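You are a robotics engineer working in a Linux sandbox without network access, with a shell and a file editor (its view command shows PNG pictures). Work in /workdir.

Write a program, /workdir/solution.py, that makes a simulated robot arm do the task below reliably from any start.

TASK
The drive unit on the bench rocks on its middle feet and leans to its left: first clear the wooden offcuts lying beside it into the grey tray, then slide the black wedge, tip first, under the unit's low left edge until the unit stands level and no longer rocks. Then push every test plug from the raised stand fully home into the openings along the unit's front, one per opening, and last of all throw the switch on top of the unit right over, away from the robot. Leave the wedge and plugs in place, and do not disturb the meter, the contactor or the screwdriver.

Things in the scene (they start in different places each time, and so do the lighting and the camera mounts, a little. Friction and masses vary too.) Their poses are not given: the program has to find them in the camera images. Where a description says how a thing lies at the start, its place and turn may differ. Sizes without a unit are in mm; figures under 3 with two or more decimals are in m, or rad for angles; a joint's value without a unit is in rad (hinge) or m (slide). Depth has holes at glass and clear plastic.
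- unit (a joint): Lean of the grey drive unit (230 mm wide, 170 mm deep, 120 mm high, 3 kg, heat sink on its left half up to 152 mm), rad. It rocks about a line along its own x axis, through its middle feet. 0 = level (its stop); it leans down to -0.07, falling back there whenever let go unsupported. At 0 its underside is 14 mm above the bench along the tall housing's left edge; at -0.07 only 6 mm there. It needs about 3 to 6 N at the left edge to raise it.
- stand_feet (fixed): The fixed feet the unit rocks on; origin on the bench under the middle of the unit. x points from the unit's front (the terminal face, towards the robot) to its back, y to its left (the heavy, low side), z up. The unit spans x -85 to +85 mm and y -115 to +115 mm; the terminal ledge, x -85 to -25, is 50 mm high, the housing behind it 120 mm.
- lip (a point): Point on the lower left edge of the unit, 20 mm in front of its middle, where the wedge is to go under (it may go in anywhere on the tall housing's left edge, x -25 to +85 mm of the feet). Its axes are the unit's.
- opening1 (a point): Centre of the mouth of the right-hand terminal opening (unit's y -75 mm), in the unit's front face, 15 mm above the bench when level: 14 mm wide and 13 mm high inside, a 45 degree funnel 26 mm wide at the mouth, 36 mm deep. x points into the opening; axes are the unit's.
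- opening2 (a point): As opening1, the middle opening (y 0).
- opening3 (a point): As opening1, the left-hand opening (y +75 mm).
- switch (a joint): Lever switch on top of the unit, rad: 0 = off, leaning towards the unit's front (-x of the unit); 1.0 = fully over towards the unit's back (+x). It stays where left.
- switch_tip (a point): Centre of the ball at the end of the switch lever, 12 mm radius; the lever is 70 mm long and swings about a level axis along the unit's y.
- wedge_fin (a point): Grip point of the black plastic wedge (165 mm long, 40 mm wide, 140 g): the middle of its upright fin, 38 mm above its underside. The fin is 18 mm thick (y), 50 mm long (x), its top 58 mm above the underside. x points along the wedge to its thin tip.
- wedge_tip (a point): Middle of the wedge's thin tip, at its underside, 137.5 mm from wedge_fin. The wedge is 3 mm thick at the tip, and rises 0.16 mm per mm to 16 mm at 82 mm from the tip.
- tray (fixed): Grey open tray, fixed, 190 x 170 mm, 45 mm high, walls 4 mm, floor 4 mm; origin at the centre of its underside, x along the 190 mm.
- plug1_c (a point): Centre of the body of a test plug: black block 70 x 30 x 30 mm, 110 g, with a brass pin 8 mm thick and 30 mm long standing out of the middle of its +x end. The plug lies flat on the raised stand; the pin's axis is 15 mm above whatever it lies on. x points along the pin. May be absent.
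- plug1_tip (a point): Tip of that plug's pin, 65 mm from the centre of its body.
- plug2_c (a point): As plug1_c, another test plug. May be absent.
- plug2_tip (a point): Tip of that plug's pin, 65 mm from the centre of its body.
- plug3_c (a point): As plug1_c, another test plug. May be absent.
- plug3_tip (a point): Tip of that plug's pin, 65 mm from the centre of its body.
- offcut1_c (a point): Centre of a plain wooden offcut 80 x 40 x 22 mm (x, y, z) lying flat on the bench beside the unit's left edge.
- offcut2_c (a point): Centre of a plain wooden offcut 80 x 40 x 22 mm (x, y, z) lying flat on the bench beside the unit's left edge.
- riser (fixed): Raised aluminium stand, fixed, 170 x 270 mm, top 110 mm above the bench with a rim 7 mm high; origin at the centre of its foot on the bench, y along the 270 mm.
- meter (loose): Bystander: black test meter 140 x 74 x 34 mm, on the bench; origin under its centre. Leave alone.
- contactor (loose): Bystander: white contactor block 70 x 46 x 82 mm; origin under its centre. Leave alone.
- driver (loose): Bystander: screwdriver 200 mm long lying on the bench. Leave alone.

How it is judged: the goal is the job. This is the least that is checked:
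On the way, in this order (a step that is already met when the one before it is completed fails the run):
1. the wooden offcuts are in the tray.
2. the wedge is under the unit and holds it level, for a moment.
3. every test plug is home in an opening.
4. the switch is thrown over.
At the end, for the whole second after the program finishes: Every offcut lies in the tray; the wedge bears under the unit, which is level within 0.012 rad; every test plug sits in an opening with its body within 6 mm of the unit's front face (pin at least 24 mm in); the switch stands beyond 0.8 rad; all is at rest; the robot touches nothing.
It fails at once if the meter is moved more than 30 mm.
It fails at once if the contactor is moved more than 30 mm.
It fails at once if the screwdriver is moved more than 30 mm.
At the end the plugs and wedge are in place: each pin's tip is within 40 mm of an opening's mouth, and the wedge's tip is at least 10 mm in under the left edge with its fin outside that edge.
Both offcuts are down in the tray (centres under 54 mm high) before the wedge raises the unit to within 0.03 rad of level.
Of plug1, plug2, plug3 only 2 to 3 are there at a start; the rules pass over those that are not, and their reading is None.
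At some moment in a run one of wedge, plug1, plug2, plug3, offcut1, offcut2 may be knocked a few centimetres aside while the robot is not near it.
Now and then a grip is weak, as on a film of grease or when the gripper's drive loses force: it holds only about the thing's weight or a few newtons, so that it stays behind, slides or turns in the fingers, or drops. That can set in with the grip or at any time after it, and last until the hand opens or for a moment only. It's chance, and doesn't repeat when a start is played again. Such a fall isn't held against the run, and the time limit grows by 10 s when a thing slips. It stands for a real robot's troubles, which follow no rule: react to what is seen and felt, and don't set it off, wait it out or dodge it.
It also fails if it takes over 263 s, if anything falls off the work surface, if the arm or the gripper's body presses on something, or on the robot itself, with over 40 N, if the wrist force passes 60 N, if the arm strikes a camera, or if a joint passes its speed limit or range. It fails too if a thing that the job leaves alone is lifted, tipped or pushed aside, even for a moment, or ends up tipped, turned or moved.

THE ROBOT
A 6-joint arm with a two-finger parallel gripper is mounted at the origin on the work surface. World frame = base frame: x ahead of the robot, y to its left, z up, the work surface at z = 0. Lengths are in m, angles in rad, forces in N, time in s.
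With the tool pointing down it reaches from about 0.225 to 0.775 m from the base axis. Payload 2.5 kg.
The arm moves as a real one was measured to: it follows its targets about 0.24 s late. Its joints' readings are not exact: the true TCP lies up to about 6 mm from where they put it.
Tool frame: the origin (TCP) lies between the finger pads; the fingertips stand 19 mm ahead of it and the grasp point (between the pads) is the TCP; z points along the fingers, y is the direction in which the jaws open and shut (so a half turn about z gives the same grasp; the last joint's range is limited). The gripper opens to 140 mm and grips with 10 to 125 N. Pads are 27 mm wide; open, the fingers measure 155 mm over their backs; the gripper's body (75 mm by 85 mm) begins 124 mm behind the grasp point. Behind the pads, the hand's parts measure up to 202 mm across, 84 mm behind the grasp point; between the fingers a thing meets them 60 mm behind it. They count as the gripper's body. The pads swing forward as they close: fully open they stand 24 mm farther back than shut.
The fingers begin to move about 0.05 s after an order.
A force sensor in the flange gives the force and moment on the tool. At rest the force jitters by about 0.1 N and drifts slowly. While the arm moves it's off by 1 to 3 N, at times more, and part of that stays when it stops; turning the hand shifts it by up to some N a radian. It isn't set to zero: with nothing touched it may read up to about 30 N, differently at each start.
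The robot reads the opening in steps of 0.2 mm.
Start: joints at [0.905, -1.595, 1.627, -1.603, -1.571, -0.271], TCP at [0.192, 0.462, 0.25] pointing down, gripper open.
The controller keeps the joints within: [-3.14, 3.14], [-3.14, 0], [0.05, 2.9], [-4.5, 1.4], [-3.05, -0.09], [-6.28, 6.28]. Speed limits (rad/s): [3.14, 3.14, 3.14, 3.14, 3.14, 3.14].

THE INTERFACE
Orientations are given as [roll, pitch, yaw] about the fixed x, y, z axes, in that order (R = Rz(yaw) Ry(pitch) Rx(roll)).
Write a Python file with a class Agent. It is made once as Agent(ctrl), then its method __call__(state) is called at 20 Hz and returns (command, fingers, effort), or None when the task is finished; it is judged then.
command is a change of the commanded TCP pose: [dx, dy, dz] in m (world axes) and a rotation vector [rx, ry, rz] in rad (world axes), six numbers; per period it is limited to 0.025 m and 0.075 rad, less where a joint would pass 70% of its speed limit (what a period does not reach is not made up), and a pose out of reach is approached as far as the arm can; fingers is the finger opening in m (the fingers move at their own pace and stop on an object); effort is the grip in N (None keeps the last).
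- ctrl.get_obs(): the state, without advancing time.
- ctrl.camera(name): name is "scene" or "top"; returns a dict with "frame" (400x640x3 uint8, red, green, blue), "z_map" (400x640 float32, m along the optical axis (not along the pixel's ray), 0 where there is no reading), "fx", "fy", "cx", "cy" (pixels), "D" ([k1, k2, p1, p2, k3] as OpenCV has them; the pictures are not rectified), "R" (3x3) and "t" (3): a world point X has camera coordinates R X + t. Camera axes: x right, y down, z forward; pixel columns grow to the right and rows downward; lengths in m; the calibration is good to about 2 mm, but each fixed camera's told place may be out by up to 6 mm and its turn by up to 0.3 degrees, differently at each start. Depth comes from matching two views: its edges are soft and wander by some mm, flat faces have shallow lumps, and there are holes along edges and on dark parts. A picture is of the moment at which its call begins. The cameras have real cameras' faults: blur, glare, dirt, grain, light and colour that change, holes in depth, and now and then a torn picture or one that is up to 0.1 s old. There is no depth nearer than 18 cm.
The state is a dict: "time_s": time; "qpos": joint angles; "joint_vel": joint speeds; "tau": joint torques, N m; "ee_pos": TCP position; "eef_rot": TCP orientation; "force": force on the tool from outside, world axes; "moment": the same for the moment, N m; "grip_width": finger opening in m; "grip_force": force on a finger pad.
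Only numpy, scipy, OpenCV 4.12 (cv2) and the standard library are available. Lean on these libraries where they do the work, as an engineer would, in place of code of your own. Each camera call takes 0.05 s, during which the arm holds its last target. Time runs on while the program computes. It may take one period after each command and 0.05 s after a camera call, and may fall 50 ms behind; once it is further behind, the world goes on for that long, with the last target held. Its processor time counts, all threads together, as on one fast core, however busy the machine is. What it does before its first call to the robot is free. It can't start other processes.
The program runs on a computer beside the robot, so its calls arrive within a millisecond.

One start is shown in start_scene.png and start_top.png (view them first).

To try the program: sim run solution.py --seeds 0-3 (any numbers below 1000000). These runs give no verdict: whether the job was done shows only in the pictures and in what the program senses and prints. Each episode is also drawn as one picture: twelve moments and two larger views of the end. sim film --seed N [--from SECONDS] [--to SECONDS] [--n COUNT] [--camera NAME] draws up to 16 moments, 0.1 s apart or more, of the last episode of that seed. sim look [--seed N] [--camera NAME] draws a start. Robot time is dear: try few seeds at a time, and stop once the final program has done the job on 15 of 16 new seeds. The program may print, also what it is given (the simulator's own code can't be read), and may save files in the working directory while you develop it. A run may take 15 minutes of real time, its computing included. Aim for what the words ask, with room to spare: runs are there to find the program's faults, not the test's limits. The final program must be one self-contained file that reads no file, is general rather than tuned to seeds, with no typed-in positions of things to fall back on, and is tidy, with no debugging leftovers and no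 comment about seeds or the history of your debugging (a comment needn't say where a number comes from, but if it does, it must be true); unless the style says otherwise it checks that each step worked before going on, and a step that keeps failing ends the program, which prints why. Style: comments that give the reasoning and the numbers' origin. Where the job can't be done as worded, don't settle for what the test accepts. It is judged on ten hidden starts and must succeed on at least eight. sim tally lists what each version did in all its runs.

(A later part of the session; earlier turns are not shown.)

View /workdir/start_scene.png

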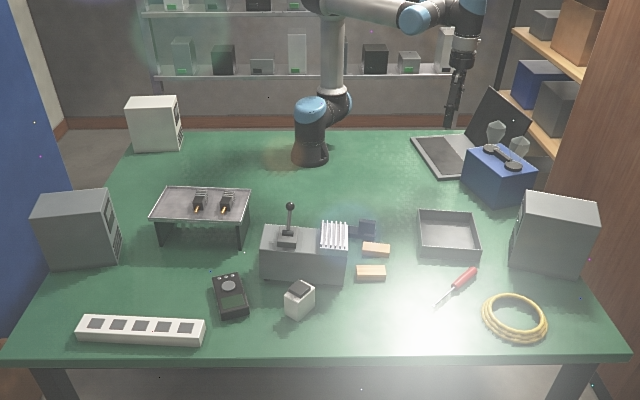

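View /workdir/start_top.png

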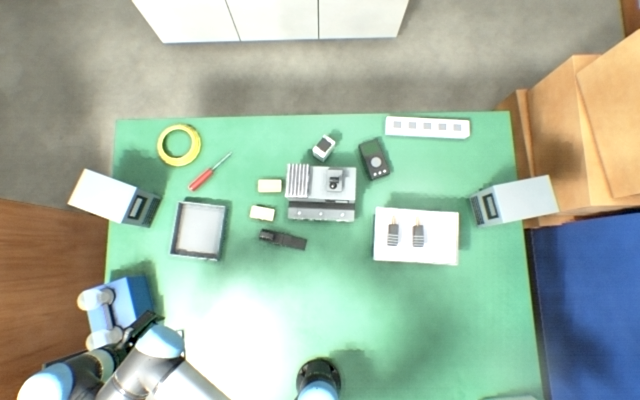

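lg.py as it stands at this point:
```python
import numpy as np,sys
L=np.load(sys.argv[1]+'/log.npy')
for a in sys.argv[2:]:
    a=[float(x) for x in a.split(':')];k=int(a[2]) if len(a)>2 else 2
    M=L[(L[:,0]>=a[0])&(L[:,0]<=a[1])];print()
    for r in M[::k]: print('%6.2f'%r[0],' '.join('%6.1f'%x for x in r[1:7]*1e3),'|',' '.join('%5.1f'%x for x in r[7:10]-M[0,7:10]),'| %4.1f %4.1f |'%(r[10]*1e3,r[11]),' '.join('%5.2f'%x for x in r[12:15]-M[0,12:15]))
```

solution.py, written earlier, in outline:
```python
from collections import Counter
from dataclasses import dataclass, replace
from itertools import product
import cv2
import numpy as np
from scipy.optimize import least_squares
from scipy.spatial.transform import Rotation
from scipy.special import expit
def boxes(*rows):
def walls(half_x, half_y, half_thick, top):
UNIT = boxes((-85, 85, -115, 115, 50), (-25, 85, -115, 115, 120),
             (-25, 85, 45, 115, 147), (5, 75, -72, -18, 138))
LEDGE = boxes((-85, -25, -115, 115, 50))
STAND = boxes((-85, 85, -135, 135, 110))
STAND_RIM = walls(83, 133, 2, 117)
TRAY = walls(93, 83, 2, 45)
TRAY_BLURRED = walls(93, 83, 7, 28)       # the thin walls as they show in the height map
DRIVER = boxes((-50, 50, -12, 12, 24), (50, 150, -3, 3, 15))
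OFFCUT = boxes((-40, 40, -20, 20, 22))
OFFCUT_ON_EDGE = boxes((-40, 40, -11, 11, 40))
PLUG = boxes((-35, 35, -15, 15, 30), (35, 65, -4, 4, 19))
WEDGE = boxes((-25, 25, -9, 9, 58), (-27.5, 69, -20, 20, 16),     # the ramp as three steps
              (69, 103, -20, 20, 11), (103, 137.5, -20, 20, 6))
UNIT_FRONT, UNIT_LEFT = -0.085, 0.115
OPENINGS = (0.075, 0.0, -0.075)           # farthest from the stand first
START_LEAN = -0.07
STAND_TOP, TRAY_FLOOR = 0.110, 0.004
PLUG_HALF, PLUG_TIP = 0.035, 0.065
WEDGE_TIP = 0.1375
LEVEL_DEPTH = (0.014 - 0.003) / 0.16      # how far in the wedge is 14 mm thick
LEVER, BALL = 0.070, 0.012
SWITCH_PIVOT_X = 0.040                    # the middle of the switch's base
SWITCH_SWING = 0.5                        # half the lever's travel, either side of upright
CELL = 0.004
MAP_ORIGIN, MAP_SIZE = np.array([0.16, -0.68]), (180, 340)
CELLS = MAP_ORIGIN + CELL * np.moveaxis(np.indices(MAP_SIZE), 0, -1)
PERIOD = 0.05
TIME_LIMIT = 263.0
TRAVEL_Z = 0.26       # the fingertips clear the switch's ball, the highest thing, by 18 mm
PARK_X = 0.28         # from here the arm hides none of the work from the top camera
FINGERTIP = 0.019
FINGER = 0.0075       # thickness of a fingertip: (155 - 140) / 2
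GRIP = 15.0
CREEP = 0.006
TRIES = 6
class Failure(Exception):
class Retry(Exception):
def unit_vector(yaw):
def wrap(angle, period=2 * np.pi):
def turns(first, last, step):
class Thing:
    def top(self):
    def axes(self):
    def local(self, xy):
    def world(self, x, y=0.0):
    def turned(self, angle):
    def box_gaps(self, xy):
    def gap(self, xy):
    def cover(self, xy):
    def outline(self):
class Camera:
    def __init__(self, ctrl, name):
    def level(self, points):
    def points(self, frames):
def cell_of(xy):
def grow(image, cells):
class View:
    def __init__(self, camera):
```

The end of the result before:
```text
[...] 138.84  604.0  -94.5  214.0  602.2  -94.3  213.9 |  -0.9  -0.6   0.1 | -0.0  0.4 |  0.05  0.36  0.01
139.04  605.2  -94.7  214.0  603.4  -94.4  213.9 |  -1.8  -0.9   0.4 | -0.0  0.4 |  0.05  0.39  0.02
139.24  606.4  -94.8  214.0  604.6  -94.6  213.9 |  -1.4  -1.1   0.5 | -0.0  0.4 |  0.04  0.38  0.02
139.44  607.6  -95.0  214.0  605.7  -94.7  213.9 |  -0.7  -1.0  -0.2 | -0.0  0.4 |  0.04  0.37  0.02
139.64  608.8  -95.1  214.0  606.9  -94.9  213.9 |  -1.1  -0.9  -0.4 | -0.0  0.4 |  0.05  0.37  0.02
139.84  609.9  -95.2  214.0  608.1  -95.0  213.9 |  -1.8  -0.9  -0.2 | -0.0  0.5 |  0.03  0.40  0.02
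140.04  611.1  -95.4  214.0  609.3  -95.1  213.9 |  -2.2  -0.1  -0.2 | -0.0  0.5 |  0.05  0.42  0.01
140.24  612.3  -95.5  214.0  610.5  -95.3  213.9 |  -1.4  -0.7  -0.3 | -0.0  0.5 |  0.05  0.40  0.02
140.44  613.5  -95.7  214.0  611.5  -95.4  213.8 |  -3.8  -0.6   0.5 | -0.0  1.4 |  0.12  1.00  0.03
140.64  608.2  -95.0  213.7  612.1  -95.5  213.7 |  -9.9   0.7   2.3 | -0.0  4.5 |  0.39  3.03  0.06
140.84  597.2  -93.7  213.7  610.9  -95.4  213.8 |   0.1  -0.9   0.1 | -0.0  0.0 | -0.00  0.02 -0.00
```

```bash
cd /workdir; cat > z.py <<'E'
import sys,pickle,glob
from solution import *
def load(f):
    d=pickle.load(open(f,'rb'));d['unit']=Thing(*d['fixed'][0]);d['L']=[Thing(*t) for t in d['loose']];return d
def rect(d,t,z,x0,x1,y0,y1,res=.0005):
    from scipy.interpolate import griddata
    xy=d['eye'][:2]+d['rays'][...,:2]*((z-d['eye'][2])/d['rays'][...,2:]);l=t.local(xy)
    m=(l[...,0]>x0-.01)&(l[...,0]<x1+.01)&(l[...,1]>y0-.01)&(l[...,1]<y1+.01)
    g=np.mgrid[x1:x0:-res,y1:y0:-res]
    return griddata(l[m],np.median(d['rgb'],0)[m],(g[0],g[1]),method='cubic')
if __name__=='__main__':
  out=[]
  for f in sorted(glob.glob(sys.argv[1]+'/v*.pkl'))[4:10]:
    d=load(f);u=d['unit'];im=np.uint8(np.clip(rect(d,u,.03,-.22,-.04,-.13,.13),0,255))[...,::-1].copy()
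    for t in [u]+d['L']:
        for p in u.local(t.outline()[:,:2]):
            i,j=int((-.04-p[0])/.0005),int((.13-p[1])/.0005)
            if 0<=i<360 and 0<=j<520: im[i:i+2,j:j+2]=(0,0,255)
    out.append(im)
  cv2.imwrite('pics/z.png',np.vstack([np.hstack(out[:3]),np.hstack(out[3:6])]))
E
python3 z.py runs/224752221_24970
```

View /workdir/pics/z.png

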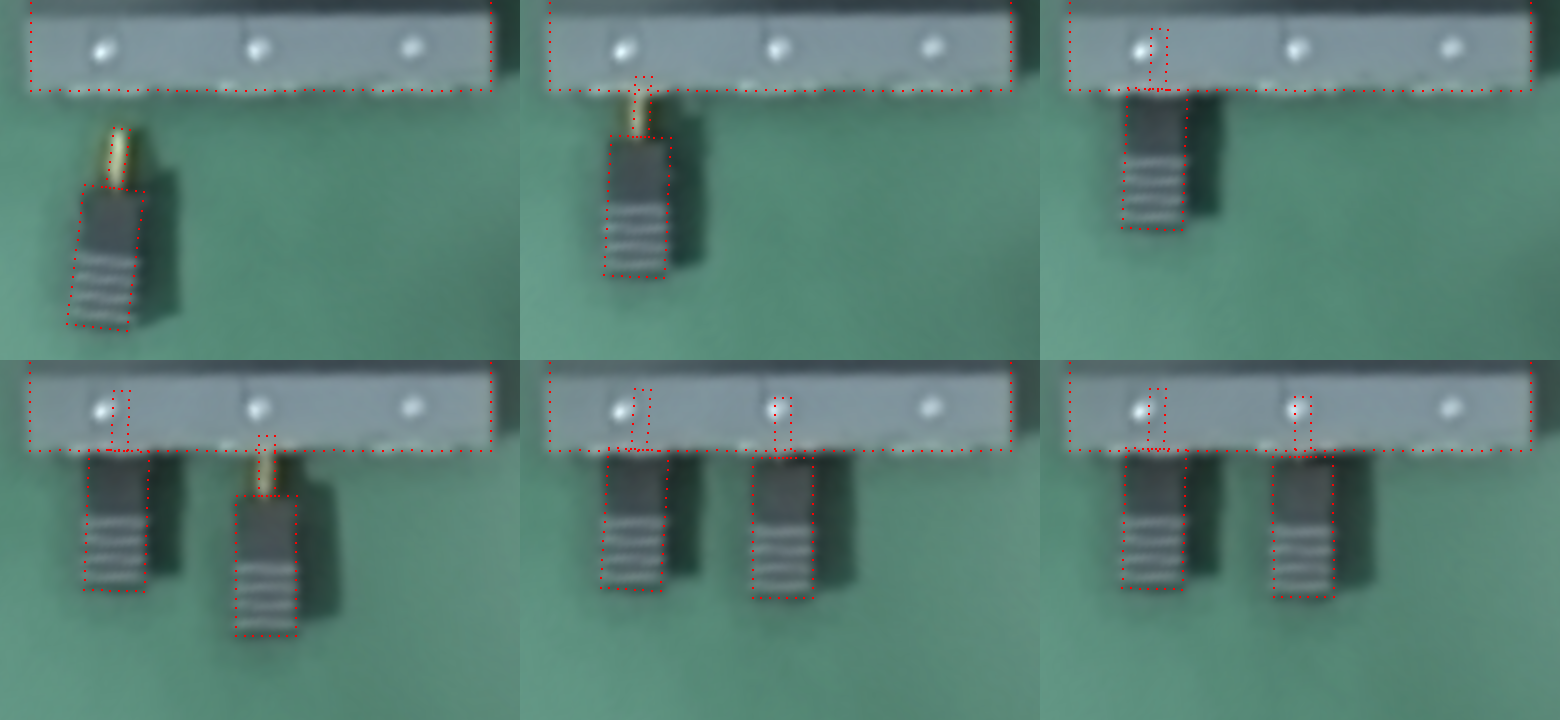

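```bash
cd /workdir; python3 lg.py runs/224752221_24970 60:69:3 109:112.1:3 | cut -c1-120; python3 -c "
from z import *
for f in sorted(glob.glob('runs/224752221_24970/v*.pkl')):
    d=load(f);print(d['t'],d['unit'].xy,d['unit'].yaw,[(t.xy.round(4),round(wrap(t.yaw),3)) for t in d['L'][1:]])
L=np.load('runs/224752221_24970/log.npy');print(L[::100,[0,-1]].T)"
```

```text

 60.01  486.9 -267.6  163.1  486.9 -267.7  167.1 |   0.0   0.0   0.0 | 61.9  0.0 |  0.00  0.00  0.00
 60.16  486.9 -267.6  162.2  486.9 -267.6  164.6 |   0.3  -0.1  -0.1 | 61.9  0.0 |  0.02  0.01  0.01
 60.31  486.9 -267.6  161.3  486.9 -267.6  163.2 |  -1.2   0.1   0.5 | 61.9  0.0 |  0.04  0.04  0.02
 60.46  486.9 -267.6  160.4  486.9 -267.6  162.2 |  -0.9   0.6   0.4 | 61.9  0.0 |  0.03  0.02  0.01
 60.61  486.9 -267.6  159.5  486.9 -267.6  161.3 |  -0.5  -0.6   0.3 | 61.9  0.0 |  0.00  0.03  0.01
 60.76  486.9 -267.6  158.6  486.9 -267.6  160.4 |  -0.6  -0.6   0.7 | 61.9  0.0 | -0.00  0.02  0.01
 60.91  486.9 -267.6  157.7  486.9 -267.6  159.4 |  -0.2  -0.6   0.8 | 61.9  0.0 | -0.00  0.01  0.01
 61.06  486.9 -267.6  156.9  486.9 -267.6  158.6 |  -0.5  -1.0   0.5 | 61.9  0.0 |  0.00  0.00  0.00
 61.21  486.9 -267.6  156.0  486.9 -267.6  157.7 |  -0.1  -0.5   0.7 | 61.9  0.0 |  0.01  0.01  0.01
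 61.36  486.9 -267.6  155.1  486.9 -267.6  156.8 |  -0.1   0.3   0.9 | 61.9  0.0 |  0.05  0.01  0.01
 61.51  486.9 -267.6  154.2  486.9 -267.6  155.9 |  -1.2  -0.0   0.4 | 61.9  0.0 |  0.04  0.04  0.02
 61.66  486.9 -267.6  153.3  486.9 -267.6  155.0 |  -1.0   0.5  -0.0 | 61.9  0.0 |  0.03  0.03  0.01
 61.81  486.9 -267.6  152.4  486.9 -267.6  154.1 |  -1.1   0.4   0.0 | 61.9  0.0 |  0.03  0.04  0.01
 61.96  486.9 -267.6  151.5  486.9 -267.6  153.2 |  -0.1   1.2  -0.2 | 61.9  0.0 |  0.05  0.01  0.01
 62.11  486.9 -267.6  150.6  486.9 -267.6  152.3 |  -0.1   0.9   0.2 | 61.9  0.0 |  0.04  0.01  0.01
 62.26  486.9 -267.6  148.9  486.9 -267.6  151.4 |  -1.5   0.2   0.7 | 61.9  0.0 |  0.01  0.05  0.02
 62.41  486.9 -267.6  143.9  486.9 -267.7  150.3 |  -1.7  -0.1   1.2 | 61.9  0.0 |  0.03  0.05  0.03
 62.56  486.9 -267.6  139.5  486.9 -267.7  147.4 |  -1.1  -0.4   0.3 | 61.9  0.0 |  0.02  0.05  0.02
 62.71  486.9 -267.6  139.5  486.9 -267.6  143.3 |  -0.4  -0.3   0.0 | 61.9  0.0 |  0.01  0.02  0.01
 62.86  486.9 -267.6  139.5  486.9 -267.6  140.8 |  -1.4   0.8   0.1 | 61.9  0.0 |  0.04  0.03  0.01
 63.01  486.9 -267.6  139.5  486.9 -267.6  139.9 |  -1.6  -1.4   3.0 | 29.2 17.8 | -0.28  0.20  0.03
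 63.16  486.9 -267.6  140.7  487.0 -267.7  139.9 |  -2.7   1.5   6.4 | 29.2 18.0 |  0.44  0.55  0.01
 63.31  486.9 -267.6  156.6  486.9 -267.6  140.1 |  -1.0   0.3  -1.2 | 29.2 17.5 |  0.04  0.04  0.02
 63.46  486.1 -266.8  161.5  486.8 -267.6  146.1 |  -0.9   0.9  -1.1 | 29.2 17.5 |  0.01  0.03  0.01
 63.61  473.8 -253.6  161.5  486.7 -267.4  155.3 |   0.3  -1.2  -1.7 | 29.2 17.5 | -0.06 -0.02  0.01
 63.76  452.2 -230.5  161.5  481.8 -262.2  159.4 |   0.8  -0.7  -1.5 | 29.2 17.5 | -0.10 -0.07  0.01
 63.91  430.7 -207.3  161.5  468.1 -247.5  161.1 |  -0.4  -0.8  -1.3 | 29.2 17.5 | -0.05 -0.03  0.00
 64.06  409.1 -184.2  161.5  449.2 -227.1  161.9 |   0.0  -0.4  -0.2 | 29.2 17.5 | -0.01 -0.00  0.01
 64.21  387.5 -161.0  161.5  428.4 -204.8  162.2 |  -1.1  -0.5  -0.3 | 29.2 17.5 |  0.00  0.02  0.01
 64.36  365.9 -137.9  161.5  407.1 -181.8  162.4 |  -1.3  -0.7   0.3 | 29.2 17.5 | -0.01  0.03  0.01
 64.51  344.3 -114.7  161.5  385.5 -158.7  162.5 |  -1.7  -1.0  -0.2 | 29.2 17.5 |  0.00  0.05  0.01
 64.66  327.2  -96.5  161.5  363.9 -135.5  162.5 |  -0.9   0.1  -0.2 | 29.2 17.5 | -0.00  0.03  0.01
 64.81  324.5  -91.9  161.5  343.8 -113.9  162.4 |  -0.9  -0.4  -0.1 | 29.2 17.5 |  0.09  0.12  0.01
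 64.96  333.1  -76.1  161.5  331.4 -100.1  162.0 |  -0.9  -0.8  -0.7 | 29.2 17.5 |  0.02  0.13  0.01
 65.11  348.1  -48.2  161.5  329.9  -88.8  161.7 |  -0.9  -1.2  -1.5 | 29.2 17.5 | -0.10  0.12  0.02
 65.26  363.0  -20.4  161.5  338.1  -69.8  161.6 |  -1.4  -1.1  -0.8 | 29.2 17.5 | -0.03  0.08  0.01
 65.41  378.0    7.5  161.5  351.0  -45.2  161.6 |  -0.8  -1.2  -2.2 | 29.2 17.5 | -0.04  0.05  0.01
 65.56  393.0   35.4  161.5  365.4  -18.5  161.7 |  -0.6  -2.1  -0.9 | 29.2 17.5 | -0.04  0.05  0.01
 65.71  401.6   51.2  161.5  380.1    8.9  161.7 |  -0.8  -1.8  -0.7 | 29.2 17.5 | -0.04  0.02  0.01
 65.86  402.1   52.3  161.5  392.6   32.7  161.7 |   0.3  -1.9  -0.9 | 29.2 17.5 |  0.05 -0.04 -0.00
 66.01  402.1   52.3  161.5  398.9   45.6  161.5 |  -0.0  -1.5  -0.8 | 29.2 17.5 |  0.04 -0.01 -0.00
 66.16  402.1   52.3  161.5  401.1   50.2  161.5 |   0.1  -2.7  -1.0 | 29.2 17.5 | -0.03  0.01 -0.00
 66.31  402.1   52.3  161.5  401.7   51.7  161.4 |  -0.5  -3.0  -0.7 | 29.2 17.5 | -0.05  0.02  0.00
 66.46  402.1   52.3  151.0  402.0   52.1  161.4 |  -0.8  -2.6  -0.1 | 29.2 17.5 | -0.05  0.03 -0.00
 66.61  402.1   52.3  124.2  402.2   52.2  157.8 |  -0.1  -2.2   0.1 | 29.2 17.5 | -0.05  0.03  0.01
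 66.76  402.1   52.3   96.2  402.5   52.2  142.9 |  -0.9  -2.1  -1.0 | 29.2 17.5 | -0.03  0.04  0.01
 66.91  402.1   52.3   68.2  402.8   52.1  119.4 |  -0.2  -0.1   0.0 | 29.2 17.5 | -0.01  0.02  0.01
 67.06  402.1   52.3   50.7  403.0   52.1   92.8 |   1.0  -2.6  -1.2 | 29.2 17.5 | -0.03  0.01 -0.00
 67.21  402.1   52.3   46.8  402.6   52.2   68.8 |  -0.0  -2.1  -0.8 | 29.2 17.5 | -0.04  0.01  0.00
 67.36  402.1   52.3   42.5  402.3   52.2   55.1 |  -0.0  -2.7  -0.8 | 29.2 17.5 | -0.05  0.00 -0.00
 67.51  402.1   52.3   38.1  402.1   52.3   47.7 |  -0.3  -2.7  -2.3 | 29.2 17.5 | -0.06  0.03 -0.00
 67.66  402.1   52.3   33.7  402.1   52.3   42.4 |   0.5  -2.6  -1.3 | 29.2 17.5 | -0.06  0.02 -0.00
 67.81  402.1   52.3   32.5  402.1   52.3   37.7 |   0.5  -2.2  -0.9 | 29.2 17.5 | -0.02  0.00  0.00
 67.96  402.1   52.3   32.5  402.0   52.3   34.4 |  -0.7  -3.1   0.2 | 29.2 17.5 | -0.04  0.03  0.01
 68.11  402.1   52.3   32.5  402.1   52.3   33.1 |  -1.2  -2.0   0.9 | 39.2  0.0 | -0.03  0.05  0.01
 68.26  402.1   52.3   33.7  402.1   52.3   32.7 |  -0.8  -2.7   0.7 | 44.0  0.0 | -0.05  0.03  0.01
 68.41  402.1   52.3   52.3  402.0   52.3   32.9 |  -0.1  -2.8  -0.2 | 44.0  0.0 | -0.06  0.03 -0.00
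 68.56  402.1   52.3   90.9  401.9   52.3   40.1 |   0.6  -2.9  -1.1 | 44.0  0.0 | -0.07  0.01 -0.00
 68.71  402.1   52.3  132.4  402.6   52.2   62.5 |  -0.5  -1.3  -0.9 | 44.0  0.0 | -0.03  0.03  0.01
 68.86  402.1   52.3  173.9  403.6   52.0   97.1 |  -1.3  -1.4  -1.1 | 44.0  0.0 | -0.06  0.06  0.01

109.01  362.7  -90.6  161.5  338.8 -145.3  161.5 |   0.0   0.0   0.0 | 29.2 16.4 |  0.00  0.00  0.00
109.16  376.0  -61.7  161.5  351.8 -117.2  161.4 |   1.2  -0.7   1.0 | 29.2 16.4 | -0.01 -0.03 -0.02
109.31  388.3  -34.8  161.5  364.9  -88.6  161.5 |   2.2  -1.7   0.8 | 29.2 16.4 | -0.02 -0.06 -0.02
109.46  392.8  -24.9  161.5  377.7  -60.4  161.5 |   1.5  -2.4  -0.6 | 29.2 16.4 |  0.02 -0.06 -0.02
109.61  392.8  -24.9  161.5  387.0  -39.2  161.5 |   3.0  -3.1   0.0 | 29.2 16.4 |  0.05 -0.10 -0.03
109.76  392.8  -24.9  161.5  390.9  -29.5  161.4 |   1.9  -3.0   0.6 | 29.2 16.4 |  0.00 -0.07 -0.02
109.91  392.8  -24.9  161.5  392.2  -26.3  161.4 |   1.8  -4.4   0.4 | 29.2 16.4 | -0.07 -0.04 -0.02
110.06  392.8  -24.9  160.3  392.6  -25.3  161.4 |   1.5  -4.7  -0.4 | 29.2 16.4 | -0.11 -0.02 -0.02
110.21  392.8  -24.9  142.8  392.7  -25.0  161.0 |   1.3  -3.9  -0.3 | 29.2 16.4 | -0.11 -0.02 -0.02
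110.36  392.8  -24.9  114.8  393.0  -25.1  154.2 |   2.8  -3.5   1.7 | 29.2 16.4 | -0.06 -0.07 -0.03
110.51  392.8  -24.9   86.8  393.3  -25.1  135.7 |   2.3  -4.4   1.0 | 29.2 16.4 | -0.09 -0.05 -0.03
110.66  392.8  -24.9   60.0  393.5  -25.2  110.8 |   1.6  -3.1   0.4 | 29.2 16.4 | -0.07 -0.03 -0.02
110.81  392.8  -24.9   49.5  393.6  -25.3   84.0 |   2.2  -3.4  -0.9 | 29.2 16.4 | -0.07 -0.05 -0.02
110.96  392.8  -24.9   45.4  393.1  -25.1   63.1 |   1.8  -3.0  -0.3 | 29.2 16.4 | -0.04 -0.04 -0.02
111.11  392.8  -24.9   41.0  392.9  -25.0   52.2 |   1.7  -3.6   0.1 | 29.2 16.4 | -0.07 -0.06 -0.03
111.26  392.8  -24.9   36.6  392.8  -24.9   45.8 |   1.0  -3.7   0.4 | 29.2 16.4 | -0.08 -0.04 -0.02
111.41  392.8  -24.9   32.5  392.8  -24.9   40.8 |   2.0  -3.9   1.6 | 29.2 16.4 | -0.08 -0.06 -0.03
111.56  392.8  -24.9   32.5  392.7  -24.9   36.3 |   1.6  -4.0   0.4 | 29.2 16.4 | -0.09 -0.05 -0.03
111.71  392.8  -24.9   32.5  392.7  -24.9   33.7 |   1.8  -4.8   0.0 | 29.2 16.4 | -0.10 -0.04 -0.02
111.86  392.8  -24.9   32.5  392.8  -24.9   32.9 |   1.5  -3.8   0.7 | 43.9  0.0 | -0.09 -0.04 -0.02
112.01  392.8  -24.9   30.2  392.8  -24.9   32.6 |   1.3  -3.4   1.0 | 44.0  0.0 | -0.07 -0.03 -0.03
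2.05 [ 0.5716282  -0.04513039] -0.11457437672672952 [(array([0.5325, 0.1602]), np.float64(1.538)), (array([0.624 , 0.1493]), np.float64(1.683)), (array([ 0.4962, -0.2686]), np.float64(0.114)), (array([ 0.4866, -0.4368]), np.float64(-0.02))]
18.3583 [ 0.5716282  -0.04513039] -0.11457437672672952 [(array([0.3843, 0.4186]), np.float64(2.89)), (array([0.6239, 0.1487]), np.float64(1.679)), (array([ 0.4968, -0.2684]), np.float64(0.107)), (array([ 0.4873, -0.4366]), np.float64(-0.04))]
33.15 [ 0.57173982 -0.0453722 ] -0.11561067281989491 [(array([0.3849, 0.4183]), np.float64(2.899)), (array([0.4681, 0.4399]), np.float64(1.359)), (array([ 0.4966, -0.2686]), np.float64(0.106)), (array([ 0.487 , -0.4363]), np.float64(-0.039))]
55.15 [ 0.57164107 -0.04403997] -0.12124708585046448 [(array([0.4685, 0.4401]), np.float64(1.35)), (array([0.3849, 0.4178]), np.float64(2.908)), (array([ 0.4968, -0.269 ]), np.float64(0.105)), (array([ 0.4727, -0.4109]), np.float64(0.469))]
70.6583 [ 0.57185927 -0.04407407] -0.12397199371124293 [(array([0.4688, 0.4404]), np.float64(1.359)), (array([0.3854, 0.4182]), np.float64(2.895)), (array([0.414 , 0.0536]), np.float64(-0.249)), (array([ 0.4725, -0.4108]), np.float64(0.468))]
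83.7 [ 0.57169141 -0.04383312] -0.12352413009229425 [(array([0.3847, 0.4175]), np.float64(2.87)), (array([0.4681, 0.4396]), np.float64(1.376)), (array([0.4384, 0.0447]), np.float64(-0.171)), (array([ 0.4732, -0.4108]), np.float64(0.467))]
98.55 [ 0.57182802 -0.04415931] -0.12074480816929734 [(array([0.3848, 0.4182]), np.float64(2.884)), (array([0.4686, 0.4405]), np.float64(1.371)), (array([0.4621, 0.0424]), np.float64(-0.158)), (array([ 0.4726, -0.411 ]), np.float64(0.465))]
117.5083 [ 0.5715531  -0.04383601] -0.12324724799054838 [(array([0.3855, 0.4183]), np.float64(2.911)), (array([0.4685, 0.4404]), np.float64(1.366)), (array([ 0.4294, -0.0291]), np.float64(-0.127)), (array([0.4612, 0.0422]), np.float64(-0.159))]
131.1083 [ 0.57166873 -0.04449811] -0.12327124299282297 [(array([0.3847, 0.4183]), np.float64(2.896)), (array([0.469 , 0.4414]), np.float64(1.359)), (array([ 0.4489, -0.0305]), np.float64(-0.125)), (array([0.462 , 0.0425]), np.float64(-0.183))]
143.3917 [ 0.5717195  -0.04441697] -0.12119372989210124 [(array([0.3847, 0.418 ]), np.float64(2.866)), (array([0.4683, 0.4398]), np.float64(1.371)), (array([ 0.4492, -0.031 ]), np.float64(-0.116)), (array([0.4622, 0.0426]), np.float64(-0.148))]
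[[ 0.00000000e+00  7.70830000e+00  1.27083000e+01  1.77083000e+01
   2.40000000e+01  2.90000000e+01  3.52000000e+01  4.03000000e+01
   4.53000000e+01  5.03000000e+01  5.63083000e+01  6.14083000e+01
   6.64083000e+01  7.23500000e+01  7.74500000e+01  8.24500000e+01
   8.85000000e+01  9.35000000e+01  9.85000000e+01  1.04608300e+02
   1.09608300e+02  1.14608300e+02  1.20508300e+02  1.25608300e+02
   1.30608300e+02  1.36641700e+02  1.41641700e+02]
 [ 1.17601200e+00  1.53834056e+00  2.36261944e+00  2.92408477e+00
   1.67915533e+00  1.35328844e+00  1.54234080e+00  1.54234080e+00
   1.45518565e+00  1.45518565e+00  1.39748626e+00  1.05019941e-01
  -1.21247086e-01 -2.48529596e-01 -2.48529596e-01 -1.23971994e-01
  -1.71176330e-01 -1.23524130e-01 -1.23524130e-01  4.65021181e-01
  -1.20744808e-01 -1.20744808e-01 -1.27227156e-01 -1.23247248e-01
  -1.23247248e-01  1.44752508e+00  1.44752508e+00]]
```

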